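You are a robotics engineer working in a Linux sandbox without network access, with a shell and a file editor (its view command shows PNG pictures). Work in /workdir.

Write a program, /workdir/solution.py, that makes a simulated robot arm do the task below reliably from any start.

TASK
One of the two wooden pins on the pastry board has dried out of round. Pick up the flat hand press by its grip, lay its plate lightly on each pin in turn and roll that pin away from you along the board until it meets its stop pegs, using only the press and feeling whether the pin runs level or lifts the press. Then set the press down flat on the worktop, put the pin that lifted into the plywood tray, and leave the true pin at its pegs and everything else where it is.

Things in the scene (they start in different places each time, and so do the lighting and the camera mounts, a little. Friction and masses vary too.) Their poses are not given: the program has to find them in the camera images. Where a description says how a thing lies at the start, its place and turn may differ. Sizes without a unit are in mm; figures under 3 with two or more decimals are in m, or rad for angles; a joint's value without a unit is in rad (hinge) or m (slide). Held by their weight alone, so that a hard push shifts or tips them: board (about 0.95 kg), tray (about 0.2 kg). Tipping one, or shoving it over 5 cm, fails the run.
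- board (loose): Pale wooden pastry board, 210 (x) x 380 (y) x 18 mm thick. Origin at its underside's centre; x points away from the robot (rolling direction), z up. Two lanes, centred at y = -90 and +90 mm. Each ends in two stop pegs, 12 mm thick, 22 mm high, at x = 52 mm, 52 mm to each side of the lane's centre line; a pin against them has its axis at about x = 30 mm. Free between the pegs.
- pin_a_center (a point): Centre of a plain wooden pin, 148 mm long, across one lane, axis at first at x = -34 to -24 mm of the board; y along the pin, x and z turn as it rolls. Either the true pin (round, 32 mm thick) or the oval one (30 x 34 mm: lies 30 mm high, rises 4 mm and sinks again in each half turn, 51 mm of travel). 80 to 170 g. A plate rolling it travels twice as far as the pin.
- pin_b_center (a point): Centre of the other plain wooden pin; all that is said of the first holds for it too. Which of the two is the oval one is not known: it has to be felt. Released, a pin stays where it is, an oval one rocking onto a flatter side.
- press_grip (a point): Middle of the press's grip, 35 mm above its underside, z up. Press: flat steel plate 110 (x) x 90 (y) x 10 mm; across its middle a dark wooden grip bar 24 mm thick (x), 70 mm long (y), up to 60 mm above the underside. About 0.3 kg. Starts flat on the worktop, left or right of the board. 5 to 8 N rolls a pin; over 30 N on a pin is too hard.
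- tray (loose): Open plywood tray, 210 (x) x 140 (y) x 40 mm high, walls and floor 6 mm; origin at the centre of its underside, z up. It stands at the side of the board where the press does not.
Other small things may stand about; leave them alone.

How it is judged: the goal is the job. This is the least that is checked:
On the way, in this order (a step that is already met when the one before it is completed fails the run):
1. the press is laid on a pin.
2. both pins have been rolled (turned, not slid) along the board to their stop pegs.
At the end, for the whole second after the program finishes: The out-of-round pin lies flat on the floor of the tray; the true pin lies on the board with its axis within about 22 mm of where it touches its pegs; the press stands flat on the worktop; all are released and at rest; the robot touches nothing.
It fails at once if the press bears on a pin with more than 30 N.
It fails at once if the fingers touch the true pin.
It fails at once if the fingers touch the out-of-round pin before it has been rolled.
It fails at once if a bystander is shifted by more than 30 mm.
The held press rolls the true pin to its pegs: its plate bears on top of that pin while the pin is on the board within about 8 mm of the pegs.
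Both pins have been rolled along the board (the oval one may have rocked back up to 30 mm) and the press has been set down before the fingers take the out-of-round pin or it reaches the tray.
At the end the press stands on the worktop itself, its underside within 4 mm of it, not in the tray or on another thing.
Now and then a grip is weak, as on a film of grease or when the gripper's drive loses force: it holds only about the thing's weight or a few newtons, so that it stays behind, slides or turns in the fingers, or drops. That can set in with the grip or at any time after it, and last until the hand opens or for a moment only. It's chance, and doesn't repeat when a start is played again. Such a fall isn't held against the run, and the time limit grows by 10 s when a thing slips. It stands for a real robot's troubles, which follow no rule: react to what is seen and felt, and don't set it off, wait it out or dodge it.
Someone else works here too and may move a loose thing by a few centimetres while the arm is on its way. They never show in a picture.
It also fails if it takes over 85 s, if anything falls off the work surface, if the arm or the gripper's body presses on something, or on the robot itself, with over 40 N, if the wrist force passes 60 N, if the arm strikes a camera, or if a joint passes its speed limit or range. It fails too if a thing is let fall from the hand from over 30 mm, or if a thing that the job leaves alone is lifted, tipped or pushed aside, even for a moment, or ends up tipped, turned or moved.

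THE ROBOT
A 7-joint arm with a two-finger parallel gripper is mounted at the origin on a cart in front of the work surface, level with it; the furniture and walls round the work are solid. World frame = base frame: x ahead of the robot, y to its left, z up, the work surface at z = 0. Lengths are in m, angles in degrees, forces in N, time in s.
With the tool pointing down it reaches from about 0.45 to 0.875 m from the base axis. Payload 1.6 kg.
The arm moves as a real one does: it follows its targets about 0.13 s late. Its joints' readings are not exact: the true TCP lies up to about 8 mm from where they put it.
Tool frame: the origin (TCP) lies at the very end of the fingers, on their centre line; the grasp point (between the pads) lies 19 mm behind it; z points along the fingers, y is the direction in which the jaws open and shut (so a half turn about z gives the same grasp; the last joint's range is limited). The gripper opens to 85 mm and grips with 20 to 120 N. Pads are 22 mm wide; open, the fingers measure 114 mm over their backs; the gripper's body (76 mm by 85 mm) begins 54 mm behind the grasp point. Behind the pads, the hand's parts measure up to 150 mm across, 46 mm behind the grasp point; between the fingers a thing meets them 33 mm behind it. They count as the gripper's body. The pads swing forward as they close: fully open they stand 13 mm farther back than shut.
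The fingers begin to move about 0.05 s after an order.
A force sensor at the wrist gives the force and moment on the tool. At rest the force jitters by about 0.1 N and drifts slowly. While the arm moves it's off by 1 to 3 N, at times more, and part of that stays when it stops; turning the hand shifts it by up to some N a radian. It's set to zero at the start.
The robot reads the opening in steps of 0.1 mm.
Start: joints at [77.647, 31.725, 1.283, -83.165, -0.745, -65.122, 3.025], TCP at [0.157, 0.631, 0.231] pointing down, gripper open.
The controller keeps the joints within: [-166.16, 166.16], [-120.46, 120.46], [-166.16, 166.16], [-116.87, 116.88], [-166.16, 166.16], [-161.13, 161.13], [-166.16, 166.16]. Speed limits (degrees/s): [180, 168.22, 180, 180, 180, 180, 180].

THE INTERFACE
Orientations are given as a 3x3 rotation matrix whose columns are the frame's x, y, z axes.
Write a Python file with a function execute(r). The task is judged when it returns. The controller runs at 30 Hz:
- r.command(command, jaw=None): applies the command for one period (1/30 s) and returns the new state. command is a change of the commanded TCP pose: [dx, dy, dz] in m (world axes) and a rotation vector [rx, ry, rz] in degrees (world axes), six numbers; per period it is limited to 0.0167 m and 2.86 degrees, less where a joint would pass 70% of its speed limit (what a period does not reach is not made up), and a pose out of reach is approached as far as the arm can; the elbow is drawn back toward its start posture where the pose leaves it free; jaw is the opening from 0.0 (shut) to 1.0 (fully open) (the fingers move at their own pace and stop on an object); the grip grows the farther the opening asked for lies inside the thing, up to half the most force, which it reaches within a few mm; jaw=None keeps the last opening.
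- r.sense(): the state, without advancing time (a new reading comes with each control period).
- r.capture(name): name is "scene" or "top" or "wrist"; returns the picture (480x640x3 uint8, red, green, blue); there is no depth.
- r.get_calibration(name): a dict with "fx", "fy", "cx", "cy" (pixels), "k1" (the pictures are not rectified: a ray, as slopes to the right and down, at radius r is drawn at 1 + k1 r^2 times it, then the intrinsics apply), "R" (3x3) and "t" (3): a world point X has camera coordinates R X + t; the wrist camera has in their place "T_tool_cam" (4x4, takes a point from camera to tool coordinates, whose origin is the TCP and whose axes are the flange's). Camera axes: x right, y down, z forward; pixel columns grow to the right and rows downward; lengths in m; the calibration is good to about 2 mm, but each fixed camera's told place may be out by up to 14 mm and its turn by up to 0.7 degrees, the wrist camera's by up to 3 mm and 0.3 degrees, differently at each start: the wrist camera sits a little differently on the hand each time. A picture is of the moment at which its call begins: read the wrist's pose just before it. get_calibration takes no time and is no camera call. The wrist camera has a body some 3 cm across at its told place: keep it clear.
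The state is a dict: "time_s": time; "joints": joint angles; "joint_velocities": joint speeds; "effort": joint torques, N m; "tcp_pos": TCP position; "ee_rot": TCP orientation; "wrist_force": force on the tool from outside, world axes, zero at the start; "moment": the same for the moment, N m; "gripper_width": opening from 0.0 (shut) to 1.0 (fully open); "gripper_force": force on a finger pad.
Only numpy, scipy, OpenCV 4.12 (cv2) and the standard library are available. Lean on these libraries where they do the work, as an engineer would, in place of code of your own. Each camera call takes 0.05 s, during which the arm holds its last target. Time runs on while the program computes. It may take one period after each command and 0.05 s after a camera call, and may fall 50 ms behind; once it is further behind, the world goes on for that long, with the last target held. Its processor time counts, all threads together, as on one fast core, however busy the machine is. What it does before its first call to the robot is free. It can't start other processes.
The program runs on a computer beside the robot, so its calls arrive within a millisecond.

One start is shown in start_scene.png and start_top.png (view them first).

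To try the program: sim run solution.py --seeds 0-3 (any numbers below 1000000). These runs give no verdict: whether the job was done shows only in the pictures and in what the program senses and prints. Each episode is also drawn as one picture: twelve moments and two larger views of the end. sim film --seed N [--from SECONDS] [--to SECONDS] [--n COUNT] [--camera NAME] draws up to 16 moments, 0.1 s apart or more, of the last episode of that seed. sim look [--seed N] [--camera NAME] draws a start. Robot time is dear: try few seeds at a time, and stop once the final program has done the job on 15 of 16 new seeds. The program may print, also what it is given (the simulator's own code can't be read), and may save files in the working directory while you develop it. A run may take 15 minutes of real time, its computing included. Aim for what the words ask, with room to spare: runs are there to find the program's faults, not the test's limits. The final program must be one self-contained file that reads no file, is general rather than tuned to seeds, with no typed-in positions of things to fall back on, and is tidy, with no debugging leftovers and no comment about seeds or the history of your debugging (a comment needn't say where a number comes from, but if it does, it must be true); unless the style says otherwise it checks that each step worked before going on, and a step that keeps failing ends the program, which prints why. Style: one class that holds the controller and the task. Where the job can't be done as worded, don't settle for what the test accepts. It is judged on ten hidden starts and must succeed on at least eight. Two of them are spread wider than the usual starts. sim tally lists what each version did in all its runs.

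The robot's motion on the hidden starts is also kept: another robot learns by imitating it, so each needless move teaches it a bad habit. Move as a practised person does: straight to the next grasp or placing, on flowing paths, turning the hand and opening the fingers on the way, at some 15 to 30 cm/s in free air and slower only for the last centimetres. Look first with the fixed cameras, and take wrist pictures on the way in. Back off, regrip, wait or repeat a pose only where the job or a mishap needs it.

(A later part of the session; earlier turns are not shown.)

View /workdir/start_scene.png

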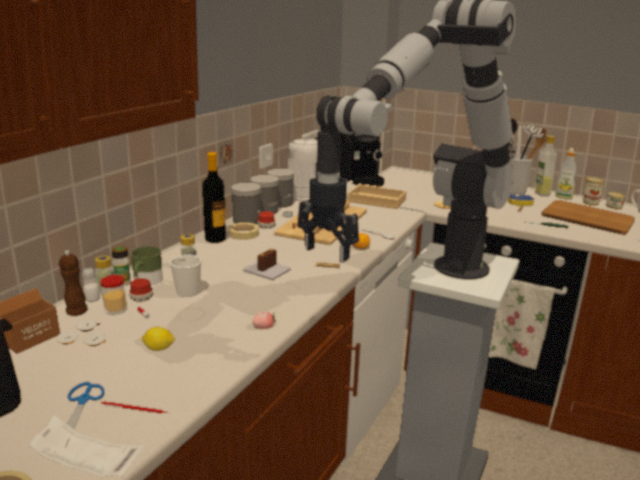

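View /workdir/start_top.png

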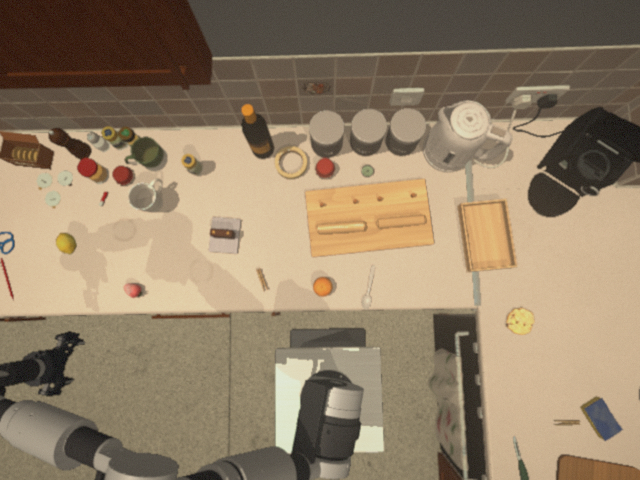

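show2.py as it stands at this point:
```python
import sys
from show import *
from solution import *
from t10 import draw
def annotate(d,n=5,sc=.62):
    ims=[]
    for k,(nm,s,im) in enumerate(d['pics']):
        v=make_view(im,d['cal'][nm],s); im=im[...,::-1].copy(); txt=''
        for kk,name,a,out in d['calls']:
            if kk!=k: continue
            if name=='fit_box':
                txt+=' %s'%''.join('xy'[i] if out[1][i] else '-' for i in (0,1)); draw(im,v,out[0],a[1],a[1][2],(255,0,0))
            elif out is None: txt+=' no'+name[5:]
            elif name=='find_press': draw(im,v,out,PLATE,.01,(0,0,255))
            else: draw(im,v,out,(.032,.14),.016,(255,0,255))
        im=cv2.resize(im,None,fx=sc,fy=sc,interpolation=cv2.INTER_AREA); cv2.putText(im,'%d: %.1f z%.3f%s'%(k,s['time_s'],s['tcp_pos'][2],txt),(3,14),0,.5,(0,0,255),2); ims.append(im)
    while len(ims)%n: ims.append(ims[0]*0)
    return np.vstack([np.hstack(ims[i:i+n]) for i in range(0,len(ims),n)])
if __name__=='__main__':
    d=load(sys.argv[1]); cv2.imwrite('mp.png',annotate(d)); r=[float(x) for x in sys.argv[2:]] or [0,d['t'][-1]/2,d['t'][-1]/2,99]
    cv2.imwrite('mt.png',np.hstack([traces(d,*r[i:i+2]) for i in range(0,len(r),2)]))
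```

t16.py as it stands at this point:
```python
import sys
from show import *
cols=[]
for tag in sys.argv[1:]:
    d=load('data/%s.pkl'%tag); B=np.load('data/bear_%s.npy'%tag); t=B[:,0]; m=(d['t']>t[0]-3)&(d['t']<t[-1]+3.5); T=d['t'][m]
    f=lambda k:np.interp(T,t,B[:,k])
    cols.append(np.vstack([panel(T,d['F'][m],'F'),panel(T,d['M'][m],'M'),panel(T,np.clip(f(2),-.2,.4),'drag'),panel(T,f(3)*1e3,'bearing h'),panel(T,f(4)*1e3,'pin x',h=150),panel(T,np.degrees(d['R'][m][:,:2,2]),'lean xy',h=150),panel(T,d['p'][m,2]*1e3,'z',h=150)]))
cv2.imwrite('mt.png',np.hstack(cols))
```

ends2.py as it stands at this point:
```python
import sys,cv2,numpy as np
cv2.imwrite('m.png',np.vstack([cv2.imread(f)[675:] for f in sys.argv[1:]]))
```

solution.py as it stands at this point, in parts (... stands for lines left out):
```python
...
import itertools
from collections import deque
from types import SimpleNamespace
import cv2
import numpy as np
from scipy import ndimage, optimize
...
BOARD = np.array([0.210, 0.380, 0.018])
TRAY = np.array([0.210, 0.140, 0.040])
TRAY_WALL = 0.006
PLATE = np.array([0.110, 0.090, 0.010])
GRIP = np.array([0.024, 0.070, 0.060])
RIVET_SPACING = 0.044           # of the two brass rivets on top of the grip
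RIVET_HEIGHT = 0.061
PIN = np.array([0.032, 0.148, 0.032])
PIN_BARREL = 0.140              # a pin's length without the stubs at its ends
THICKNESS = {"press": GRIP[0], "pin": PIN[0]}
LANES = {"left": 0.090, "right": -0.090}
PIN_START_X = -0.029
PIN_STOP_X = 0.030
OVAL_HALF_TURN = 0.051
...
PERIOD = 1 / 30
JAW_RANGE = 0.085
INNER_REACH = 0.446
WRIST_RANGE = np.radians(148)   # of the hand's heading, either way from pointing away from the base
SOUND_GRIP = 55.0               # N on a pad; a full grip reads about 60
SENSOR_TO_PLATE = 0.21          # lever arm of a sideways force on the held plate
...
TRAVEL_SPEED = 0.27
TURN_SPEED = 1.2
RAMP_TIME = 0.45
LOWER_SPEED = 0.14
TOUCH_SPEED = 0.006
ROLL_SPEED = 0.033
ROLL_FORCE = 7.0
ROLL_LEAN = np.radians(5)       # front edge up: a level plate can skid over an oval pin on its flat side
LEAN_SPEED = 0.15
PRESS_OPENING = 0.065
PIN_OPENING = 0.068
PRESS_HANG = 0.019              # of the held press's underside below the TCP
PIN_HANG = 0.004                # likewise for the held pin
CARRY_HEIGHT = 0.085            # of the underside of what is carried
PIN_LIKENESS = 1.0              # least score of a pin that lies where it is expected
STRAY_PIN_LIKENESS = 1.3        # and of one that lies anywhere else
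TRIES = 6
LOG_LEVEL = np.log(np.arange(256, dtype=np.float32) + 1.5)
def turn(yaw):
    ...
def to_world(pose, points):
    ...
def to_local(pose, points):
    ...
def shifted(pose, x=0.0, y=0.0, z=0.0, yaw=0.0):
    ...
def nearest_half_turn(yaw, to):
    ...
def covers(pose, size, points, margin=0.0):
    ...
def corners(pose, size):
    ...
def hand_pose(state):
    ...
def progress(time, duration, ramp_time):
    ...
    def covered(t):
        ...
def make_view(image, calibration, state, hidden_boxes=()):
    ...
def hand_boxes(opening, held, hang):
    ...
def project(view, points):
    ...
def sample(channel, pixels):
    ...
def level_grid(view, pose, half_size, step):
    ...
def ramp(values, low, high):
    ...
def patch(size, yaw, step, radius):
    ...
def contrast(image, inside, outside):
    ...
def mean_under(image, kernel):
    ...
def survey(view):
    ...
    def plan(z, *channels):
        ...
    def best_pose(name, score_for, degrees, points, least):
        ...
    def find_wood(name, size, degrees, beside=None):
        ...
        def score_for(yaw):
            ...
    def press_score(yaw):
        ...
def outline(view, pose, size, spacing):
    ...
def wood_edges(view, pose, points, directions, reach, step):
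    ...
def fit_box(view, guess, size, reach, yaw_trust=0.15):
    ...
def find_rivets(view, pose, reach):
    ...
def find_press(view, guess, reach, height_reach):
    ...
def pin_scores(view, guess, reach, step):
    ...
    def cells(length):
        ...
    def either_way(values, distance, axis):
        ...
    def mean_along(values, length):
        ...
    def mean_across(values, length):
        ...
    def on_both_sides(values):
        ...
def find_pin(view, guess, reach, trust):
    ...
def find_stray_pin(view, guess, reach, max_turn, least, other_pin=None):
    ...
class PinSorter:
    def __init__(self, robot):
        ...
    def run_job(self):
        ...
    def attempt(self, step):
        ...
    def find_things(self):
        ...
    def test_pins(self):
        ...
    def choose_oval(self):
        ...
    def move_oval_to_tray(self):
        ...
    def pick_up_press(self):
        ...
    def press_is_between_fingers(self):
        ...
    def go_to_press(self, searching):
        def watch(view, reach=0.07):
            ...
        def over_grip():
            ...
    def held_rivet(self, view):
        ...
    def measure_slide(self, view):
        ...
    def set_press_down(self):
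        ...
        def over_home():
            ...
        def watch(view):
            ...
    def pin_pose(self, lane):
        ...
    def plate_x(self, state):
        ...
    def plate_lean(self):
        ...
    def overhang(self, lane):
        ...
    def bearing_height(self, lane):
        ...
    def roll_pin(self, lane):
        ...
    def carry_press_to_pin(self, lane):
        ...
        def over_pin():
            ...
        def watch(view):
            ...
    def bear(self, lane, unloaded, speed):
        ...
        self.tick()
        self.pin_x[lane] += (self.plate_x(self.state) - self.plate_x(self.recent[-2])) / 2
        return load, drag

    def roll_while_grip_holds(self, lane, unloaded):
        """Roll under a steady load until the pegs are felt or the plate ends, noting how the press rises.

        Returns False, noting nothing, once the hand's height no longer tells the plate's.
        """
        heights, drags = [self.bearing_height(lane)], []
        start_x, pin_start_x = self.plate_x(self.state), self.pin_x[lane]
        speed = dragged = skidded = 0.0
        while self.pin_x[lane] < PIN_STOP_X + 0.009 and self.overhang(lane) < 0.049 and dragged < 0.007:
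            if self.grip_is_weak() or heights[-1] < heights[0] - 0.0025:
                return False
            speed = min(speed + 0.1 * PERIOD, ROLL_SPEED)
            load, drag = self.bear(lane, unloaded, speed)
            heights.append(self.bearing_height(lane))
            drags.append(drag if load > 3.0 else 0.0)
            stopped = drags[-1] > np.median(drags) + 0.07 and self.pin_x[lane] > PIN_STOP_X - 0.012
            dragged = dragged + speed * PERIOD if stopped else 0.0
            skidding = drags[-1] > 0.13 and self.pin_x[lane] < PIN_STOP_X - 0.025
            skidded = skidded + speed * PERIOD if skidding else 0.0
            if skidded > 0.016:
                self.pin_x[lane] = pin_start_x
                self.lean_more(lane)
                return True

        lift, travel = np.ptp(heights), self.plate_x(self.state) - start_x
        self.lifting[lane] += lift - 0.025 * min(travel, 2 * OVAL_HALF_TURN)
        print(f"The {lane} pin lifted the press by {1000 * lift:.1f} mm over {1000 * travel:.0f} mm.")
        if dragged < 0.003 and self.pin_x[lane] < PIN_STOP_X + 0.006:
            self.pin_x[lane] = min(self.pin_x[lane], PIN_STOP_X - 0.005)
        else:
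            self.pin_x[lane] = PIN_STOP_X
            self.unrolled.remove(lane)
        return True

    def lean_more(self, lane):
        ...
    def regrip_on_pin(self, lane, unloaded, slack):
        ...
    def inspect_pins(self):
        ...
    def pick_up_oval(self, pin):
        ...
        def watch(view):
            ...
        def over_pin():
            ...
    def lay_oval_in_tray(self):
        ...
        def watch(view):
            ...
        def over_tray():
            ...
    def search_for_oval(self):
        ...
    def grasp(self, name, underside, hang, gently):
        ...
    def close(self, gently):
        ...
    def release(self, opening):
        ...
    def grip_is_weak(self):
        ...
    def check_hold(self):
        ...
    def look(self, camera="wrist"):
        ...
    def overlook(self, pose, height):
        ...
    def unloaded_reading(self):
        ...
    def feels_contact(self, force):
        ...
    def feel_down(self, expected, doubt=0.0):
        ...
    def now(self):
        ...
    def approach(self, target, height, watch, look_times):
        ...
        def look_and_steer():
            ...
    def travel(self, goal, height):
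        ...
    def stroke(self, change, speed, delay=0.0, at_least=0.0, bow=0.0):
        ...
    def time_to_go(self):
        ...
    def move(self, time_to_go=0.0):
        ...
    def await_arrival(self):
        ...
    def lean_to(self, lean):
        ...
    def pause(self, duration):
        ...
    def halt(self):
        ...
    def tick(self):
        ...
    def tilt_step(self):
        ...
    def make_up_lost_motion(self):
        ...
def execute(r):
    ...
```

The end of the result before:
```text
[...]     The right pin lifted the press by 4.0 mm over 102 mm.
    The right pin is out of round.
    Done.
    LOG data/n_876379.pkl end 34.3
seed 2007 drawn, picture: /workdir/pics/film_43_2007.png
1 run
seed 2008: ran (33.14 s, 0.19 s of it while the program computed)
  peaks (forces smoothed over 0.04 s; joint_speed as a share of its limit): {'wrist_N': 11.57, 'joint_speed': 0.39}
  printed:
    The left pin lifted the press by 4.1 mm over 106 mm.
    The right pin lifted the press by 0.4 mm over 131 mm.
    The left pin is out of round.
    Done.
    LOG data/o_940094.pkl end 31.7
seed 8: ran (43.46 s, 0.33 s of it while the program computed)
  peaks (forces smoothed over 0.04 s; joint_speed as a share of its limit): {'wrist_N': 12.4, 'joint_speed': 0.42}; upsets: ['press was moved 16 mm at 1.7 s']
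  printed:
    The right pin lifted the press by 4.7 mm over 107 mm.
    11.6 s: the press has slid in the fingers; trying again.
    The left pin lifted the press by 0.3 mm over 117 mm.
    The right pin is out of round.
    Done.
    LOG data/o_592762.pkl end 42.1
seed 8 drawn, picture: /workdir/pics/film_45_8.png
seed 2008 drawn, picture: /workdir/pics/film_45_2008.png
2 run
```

```bash
cd /workdir && python3 show2.py data/o_592762.pkl 2 15 >/dev/null; cp mt.png mt1.png; python3 t16.py o_592762 n_876379 o_940094; python3 -c "
import cv2
a=cv2.imread('mp.png'); cv2.imwrite('mp.png',a[:298*3])"
```

View /workdir/mt1.png

View /workdir/mp.png

View /workdir/mt.png

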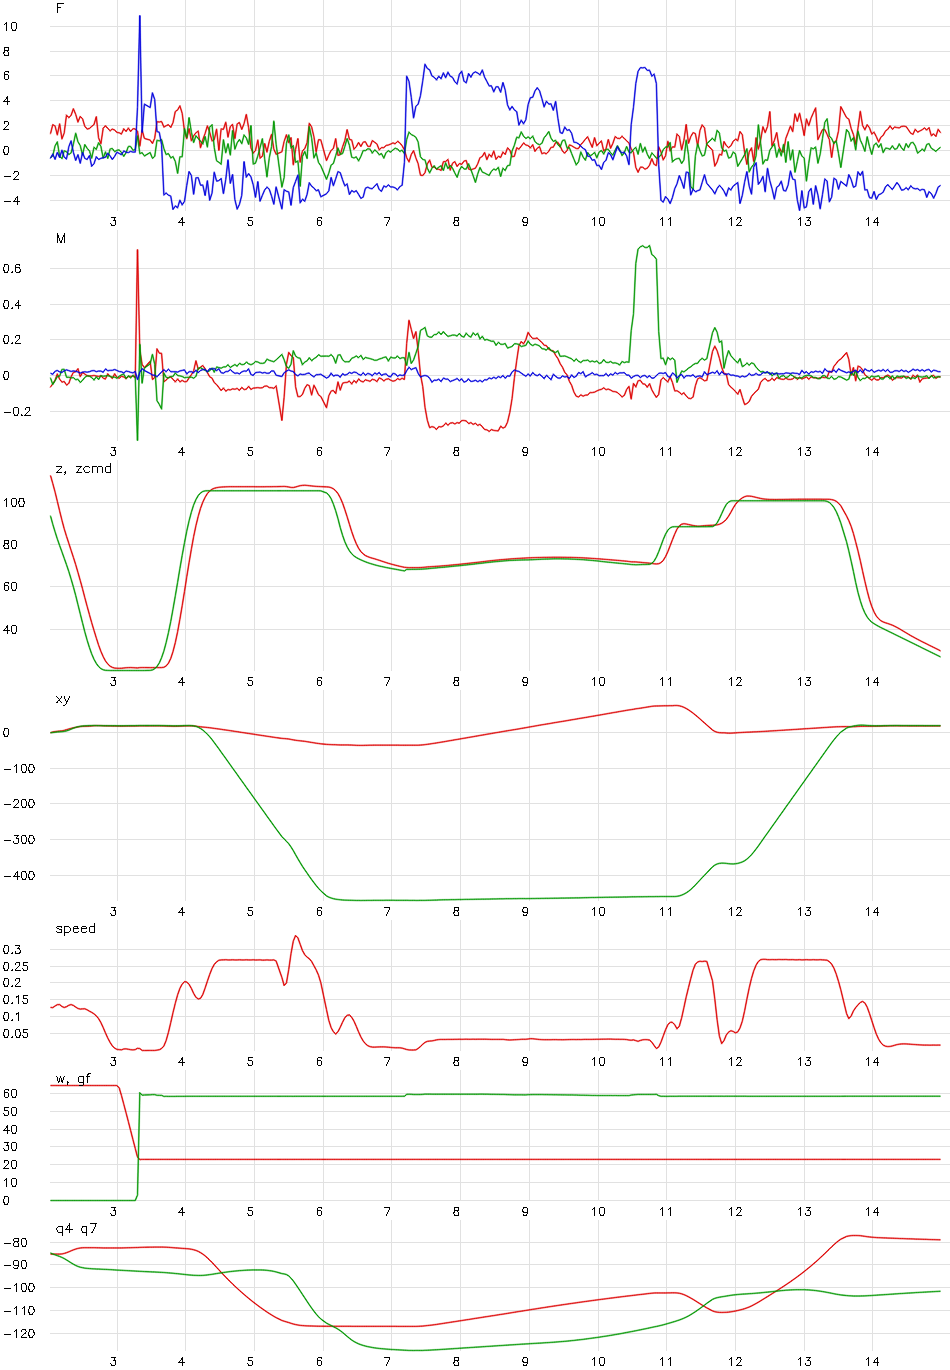

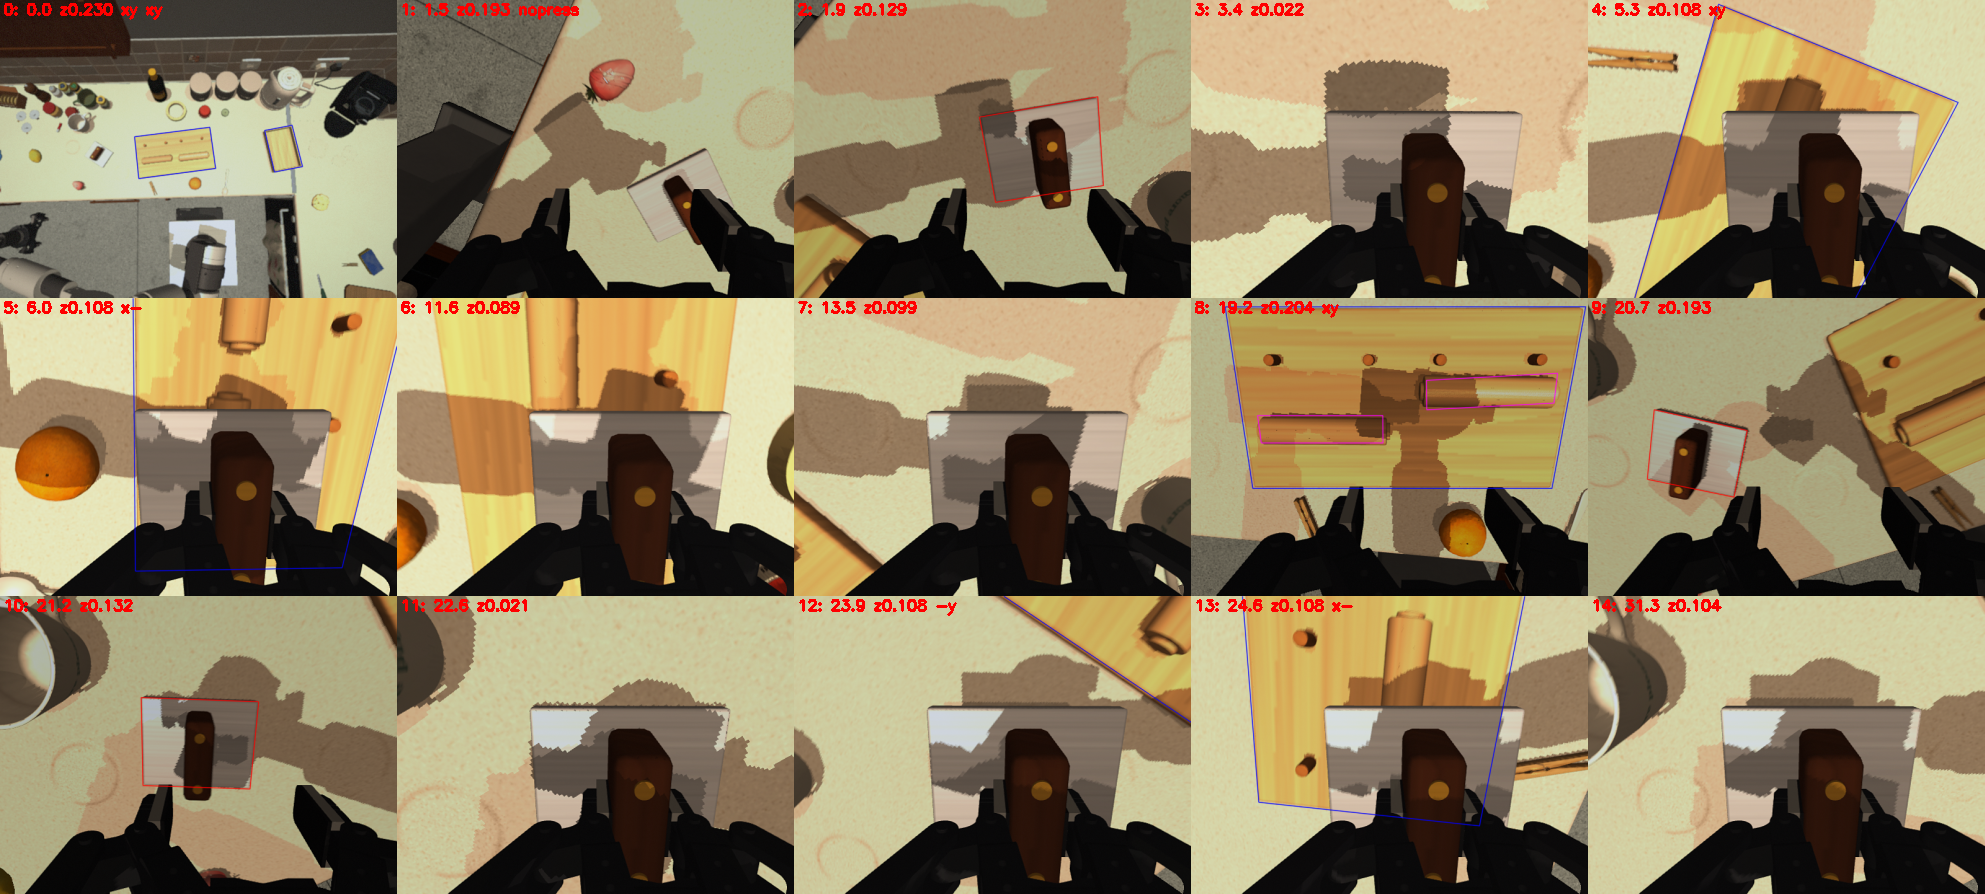

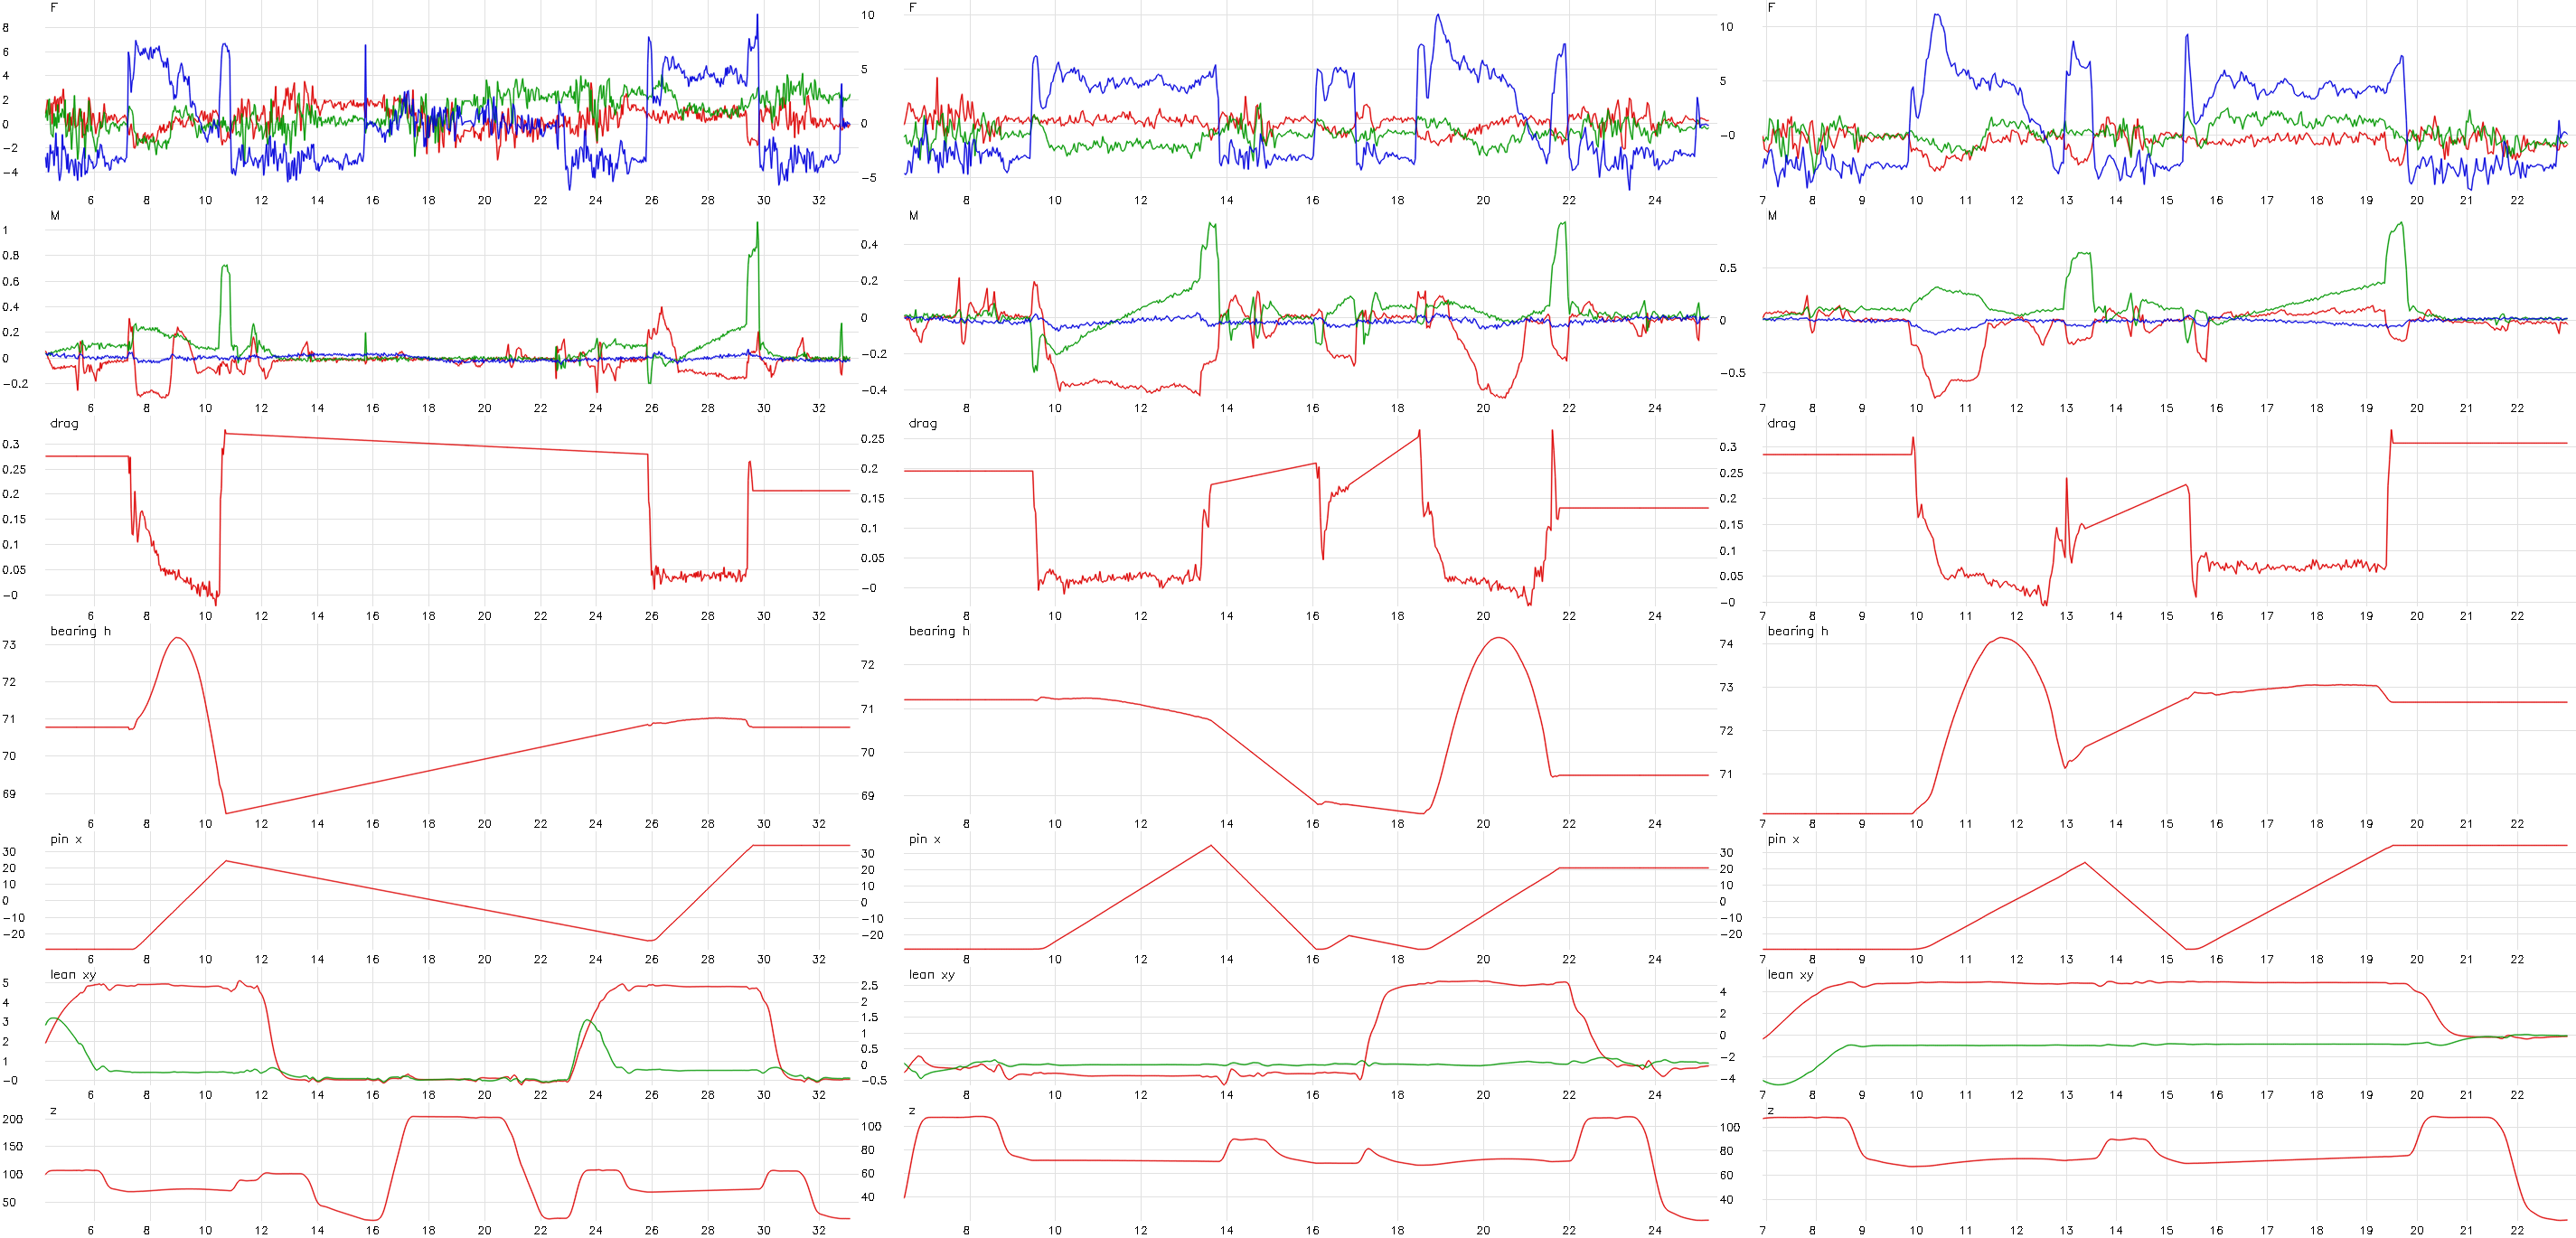

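```bash
cd /workdir && python3 - <<'EOF'
s=open('solution.py').read()
def rep(a,b):
    global s
    assert s.count(a)==1,a
    s=s.replace(a,b)
rep('''        Returns False, noting nothing, once the hand's height no longer tells the plate's.
''','''        A pin that has not reached its pegs stays among the unrolled ones.  Returns False, noting
        nothing, once the press slides so that the hand's height no longer tells the plate's.
''')
open('solution.py','w').write(s)
EOF
sed -n '/# -* rolling/,/# -* handling the oval/p' solution.py; md5sum solution.py; sim run solution.py --seeds 3001-3004 | tee out.txt && python3 ends2.py $(grep -o '/workdir/pics/.*png' out.txt)
```

View /workdir/m.png

```text
    # ------------------------------------------------------------ rolling

    def pin_pose(self, lane):
        return shifted(self.board, self.pin_x[lane], LANES[lane], BOARD[2])

    def plate_x(self, state):
        return to_local(self.board, state["tcp_pos"])[0]

    def plate_lean(self):
        return self.state["ee_rot"][:, 2] @ turn(self.board[3])[:, 0]

    def overhang(self, lane):
        """How far the middle of the plate is past a pin."""
        return self.plate_x(self.state) - min(self.pin_x[lane], PIN_STOP_X)

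    def bearing_height(self, lane):
        """The hand's height, less what is due to the leaning plate's passing over a pin."""
        return self.state["tcp_pos"][2] - self.plate_lean() * self.overhang(lane)

    def roll_pin(self, lane):
        """Lay the press on a pin and roll it to its pegs, with a new grip on the way if the press slides."""
        self.carry_press_to_pin(lane)
        self.pins_disturbed = True              # until the roll has ended well
        lead = self.pin_x[lane] - to_local(self.board, self.goal[:3])[0]
        unloaded = self.feel_down(self.worktop_z + BOARD[2] + PIN[2] + self.hang - lead * self.roll_lean)
        for slack in (0.009, 0.014, None):
            if self.roll_while_grip_holds(lane, unloaded):
                break
            if slack is None:
                raise RuntimeError("the press keeps sliding in the fingers")
            self.regrip_on_pin(lane, unloaded, slack)
        self.pins_disturbed = False

    def carry_press_to_pin(self, lane):
        """Bring the front half of the plate over a pin, so that its middle passes the pin half way."""
        clear = self.worktop_z + BOARD[2] + PIN[2] + 0.018

        def over_pin():
            lead = np.clip((PIN_STOP_X - self.pin_x[lane]) / 2, 0.0, 0.04)
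            pose = shifted(self.board, self.pin_x[lane] - lead, LANES[lane], 0.0, np.pi / 2)
            while np.linalg.norm(pose[:2]) < INNER_REACH and to_local(self.board, pose[:3])[0] < self.pin_x[lane]:
                pose[:3] += 0.001 * turn(self.board[3])[:, 0]
            pose[2] = clear + self.hang
            return pose

        def watch(view):
            if abs(self.measure_slide(view)) > 0.003:
                self.loose = True
                self.pins_disturbed = bool(covers(self.board, BOARD, view.hand[:3], 0.05))
                raise RuntimeError("the press has slid in the fingers")
            self.board, seen = fit_box(view, self.board, BOARD, 0.06)
            return seen[0]

        self.mind_grip_until, self.lean_goal = np.inf, self.roll_lean
        if covers(self.board, BOARD, self.goal[:3]):
            in_sight = self.approach(over_pin, clear + self.hang, watch, (0.6,))
        else:
            in_sight = self.approach(over_pin, self.worktop_z + CARRY_HEIGHT + self.hang, watch, (1.2, 0.55))
        if not in_sight:
            raise RuntimeError("the board's edge is not in sight")

    def bear(self, lane, unloaded, speed):
        """One period of pressing on a pin while moving along the board; returns the load and the drag.

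        The drag is the share of the load that resists the plate and is not explained by the slope
        that the plate is climbing: next to nothing while the pin rolls, friction once it is stopped.
        The load is corrected mainly on the move, because at rest the arm's joints stick.
        """
        ahead, left = turn(self.board[3]).T[:2]
        before = self.recent[-4]
        advance = self.plate_x(self.state) - self.plate_x(before)
        rise = self.state["tcp_pos"][2] - before["tcp_pos"][2]
        lean = self.plate_lean()
        slope = np.clip((rise - lean / 2 * advance) / max(advance, 0.002), -0.15, 0.15)
        load = self.state["wrist_force"][2] - unloaded.force
        lever = (self.state["moment"] - unloaded.moment) @ left / max(load, 3.0)
        drag = (lever - self.plate_x(self.state) + self.pin_x[lane]) / SENSOR_TO_PLATE + lean / 2 - slope
        pace = min(abs(advance) / (3 * PERIOD) / ROLL_SPEED, 1.0)
        climb = (0.0001 + 0.0005 * pace) * (load - ROLL_FORCE) + 0.5 * slope * pace * max(speed, 0.0)
        self.goal[:3] += (speed * ahead + [0.0, 0.0, lean / 2 * speed + np.clip(climb, -0.01, 0.015)]) * PERIOD
        self.tick()
        self.pin_x[lane] += (self.plate_x(self.state) - self.plate_x(self.recent[-2])) / 2
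        return load, drag

    def roll_while_grip_holds(self, lane, unloaded):
        """Roll under a steady load until the pegs are felt or the plate ends, noting how the press rises.

        A pin that has not reached its pegs stays among the unrolled ones.  Returns False, noting
        nothing, once the press slides so that the hand's height no longer tells the plate's.
        """
        heights, drags = [self.bearing_height(lane)], []
        start_x, pin_start_x = self.plate_x(self.state), self.pin_x[lane]
        speed = dragged = skidded = 0.0
        while self.pin_x[lane] < PIN_STOP_X + 0.009 and self.overhang(lane) < 0.049 and dragged < 0.007:
            if self.grip_is_weak() or heights[-1] < heights[0] - 0.0025:
                return False
            speed = min(speed + 0.1 * PERIOD, ROLL_SPEED)
            load, drag = self.bear(lane, unloaded, speed)
            heights.append(self.bearing_height(lane))
            drags.append(drag if load > 3.0 else 0.0)
            stopped = drags[-1] > np.median(drags) + 0.07 and self.pin_x[lane] > PIN_STOP_X - 0.012
            dragged = dragged + speed * PERIOD if stopped else 0.0
            skidding = drags[-1] > 0.13 and self.pin_x[lane] < PIN_STOP_X - 0.025
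            skidded = skidded + speed * PERIOD if skidding else 0.0
            if skidded > 0.016:
                self.pin_x[lane] = pin_start_x
                self.lean_more(lane)
                return True

        lift, travel = np.ptp(heights), self.plate_x(self.state) - start_x
        self.lifting[lane] += lift - 0.025 * min(travel, 2 * OVAL_HALF_TURN)
        print(f"The {lane} pin lifted the press by {1000 * lift:.1f} mm over {1000 * travel:.0f} mm.")
        if dragged < 0.003 and self.pin_x[lane] < PIN_STOP_X + 0.006:
            self.pin_x[lane] = min(self.pin_x[lane], PIN_STOP_X - 0.005)
        else:
            self.pin_x[lane] = PIN_STOP_X
            self.unrolled.remove(lane)
        return True

    def lean_more(self, lane):
        """The plate has skidded over a pin that stayed behind: it is to be laid on again, more steeply."""
        if self.roll_lean > 2 * ROLL_LEAN:
            raise RuntimeError(f"the {lane} pin will not roll")
        self.roll_lean += 0.6 * ROLL_LEAN
        print(f"{self.now:.1f} s: the plate skids over the {lane} pin; leaning it more.")

    def regrip_on_pin(self, lane, unloaded, slack):
        """Roll the pin under the middle of the plate, and take a new grip while it carries the press."""
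        print(f"{self.now:.1f} s: the press slides in the fingers; taking a new grip.")
        lowest = self.worktop_z + BOARD[2] + PIN[2] + PLATE[2] - 0.009
        deadline, last_borne, speed, self.loose = self.now + 4.0, self.now, 0.0, True
        while True:
            ahead = self.pin_x[lane] - self.plate_x(self.state)
            speed += np.clip(np.clip(8 * ahead, -ROLL_SPEED, ROLL_SPEED) - speed, -0.005, 0.005)
            load, drag = self.bear(lane, unloaded, speed)
            if load > 2.0:
                last_borne = self.now
                if abs(ahead) < 0.002 and abs(drag) < 0.12:
                    break
            if self.now > min(deadline, last_borne + 0.4) or self.state["tcp_pos"][2] < lowest:
                raise RuntimeError("the press does not balance on the pin")
        self.lean_to(0.0)
        self.opening = GRIP[0] + slack
        self.goal[2] += 0.001
        self.pause(0.27)
        self.close(gently=True)
        self.measure_slide(self.look())
        if self.state["gripper_width"] * JAW_RANGE > GRIP[0] or self.hang > PRESS_HANG + 0.004:
            raise RuntimeError("the press has tipped on the pin")
        self.lean_to(self.roll_lean)
        self.loose = False

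    def inspect_pins(self):
        """See where the pins lie after a mishap; one that is short of its pegs has to be rolled again."""
        view = self.overlook(shifted(self.board, -0.02), 0.2)
        self.board, _ = fit_box(view, self.board, BOARD, 0.06)
        for lane, lane_y in LANES.items():
            pin = find_stray_pin(view, shifted(self.board, -0.02, lane_y, BOARD[2]), (0.07, 0.04), 45, PIN_LIKENESS)
            if pin is None:
                raise RuntimeError(f"the {lane} pin is not to be seen in its lane")
            self.pin_x[lane] = min(to_local(self.board, pin[:3])[0], PIN_STOP_X)
            if self.pin_x[lane] < PIN_STOP_X - 0.016:
                self.unrolled.add(lane)
        self.pins_disturbed = False

    # ------------------------------------------------------------ handling the oval pin
15401344dbf45360450e0e72926b8b9b  solution.py
seed 3001: ran (30.1 s, 0.22 s of it while the program computed)
  peaks (forces smoothed over 0.04 s; joint_speed as a share of its limit): {'wrist_N': 12.56, 'joint_speed': 0.36}
  printed:
    The right pin lifted the press by 0.3 mm over 126 mm.
    The left pin lifted the press by 4.1 mm over 113 mm.
    The left pin is out of round.
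    Done.
seed 3002: ran (31.11 s, 0.19 s of it while the program computed)
  peaks (forces smoothed over 0.04 s; joint_speed as a share of its limit): {'wrist_N': 13.78, 'joint_speed': 0.37}
  printed:
    The right pin lifted the press by 0.4 mm over 126 mm.
    The left pin lifted the press by 4.1 mm over 133 mm.
    The left pin is out of round.
    Done.
seed 3003: ran (30.77 s, 0.22 s of it while the program computed)
  peaks (forces smoothed over 0.04 s; joint_speed as a share of its limit): {'wrist_N': 12.43, 'joint_speed': 0.38}
  printed:
    The right pin lifted the press by 4.0 mm over 133 mm.
    The left pin lifted the press by 0.4 mm over 116 mm.
    The right pin is out of round.
    Done.
seed 3004: ran (31.77 s, 0.19 s of it while the program computed)
  peaks (forces smoothed over 0.04 s; joint_speed as a share of its limit): {'wrist_N': 12.41, 'joint_speed': 0.45}
  printed:
    The left pin lifted the press by 0.3 mm over 127 mm.
    The right pin lifted the press by 4.1 mm over 101 mm.
    The right pin is out of round.
    Done.
seed 3001 drawn, picture: /workdir/pics/film_49_3001.png
seed 3002 drawn, picture: /workdir/pics/film_49_3002.png
seed 3003 drawn, picture: /workdir/pics/film_49_3003.png
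seed 3004 drawn, picture: /workdir/pics/film_49_3004.png
4 run
```

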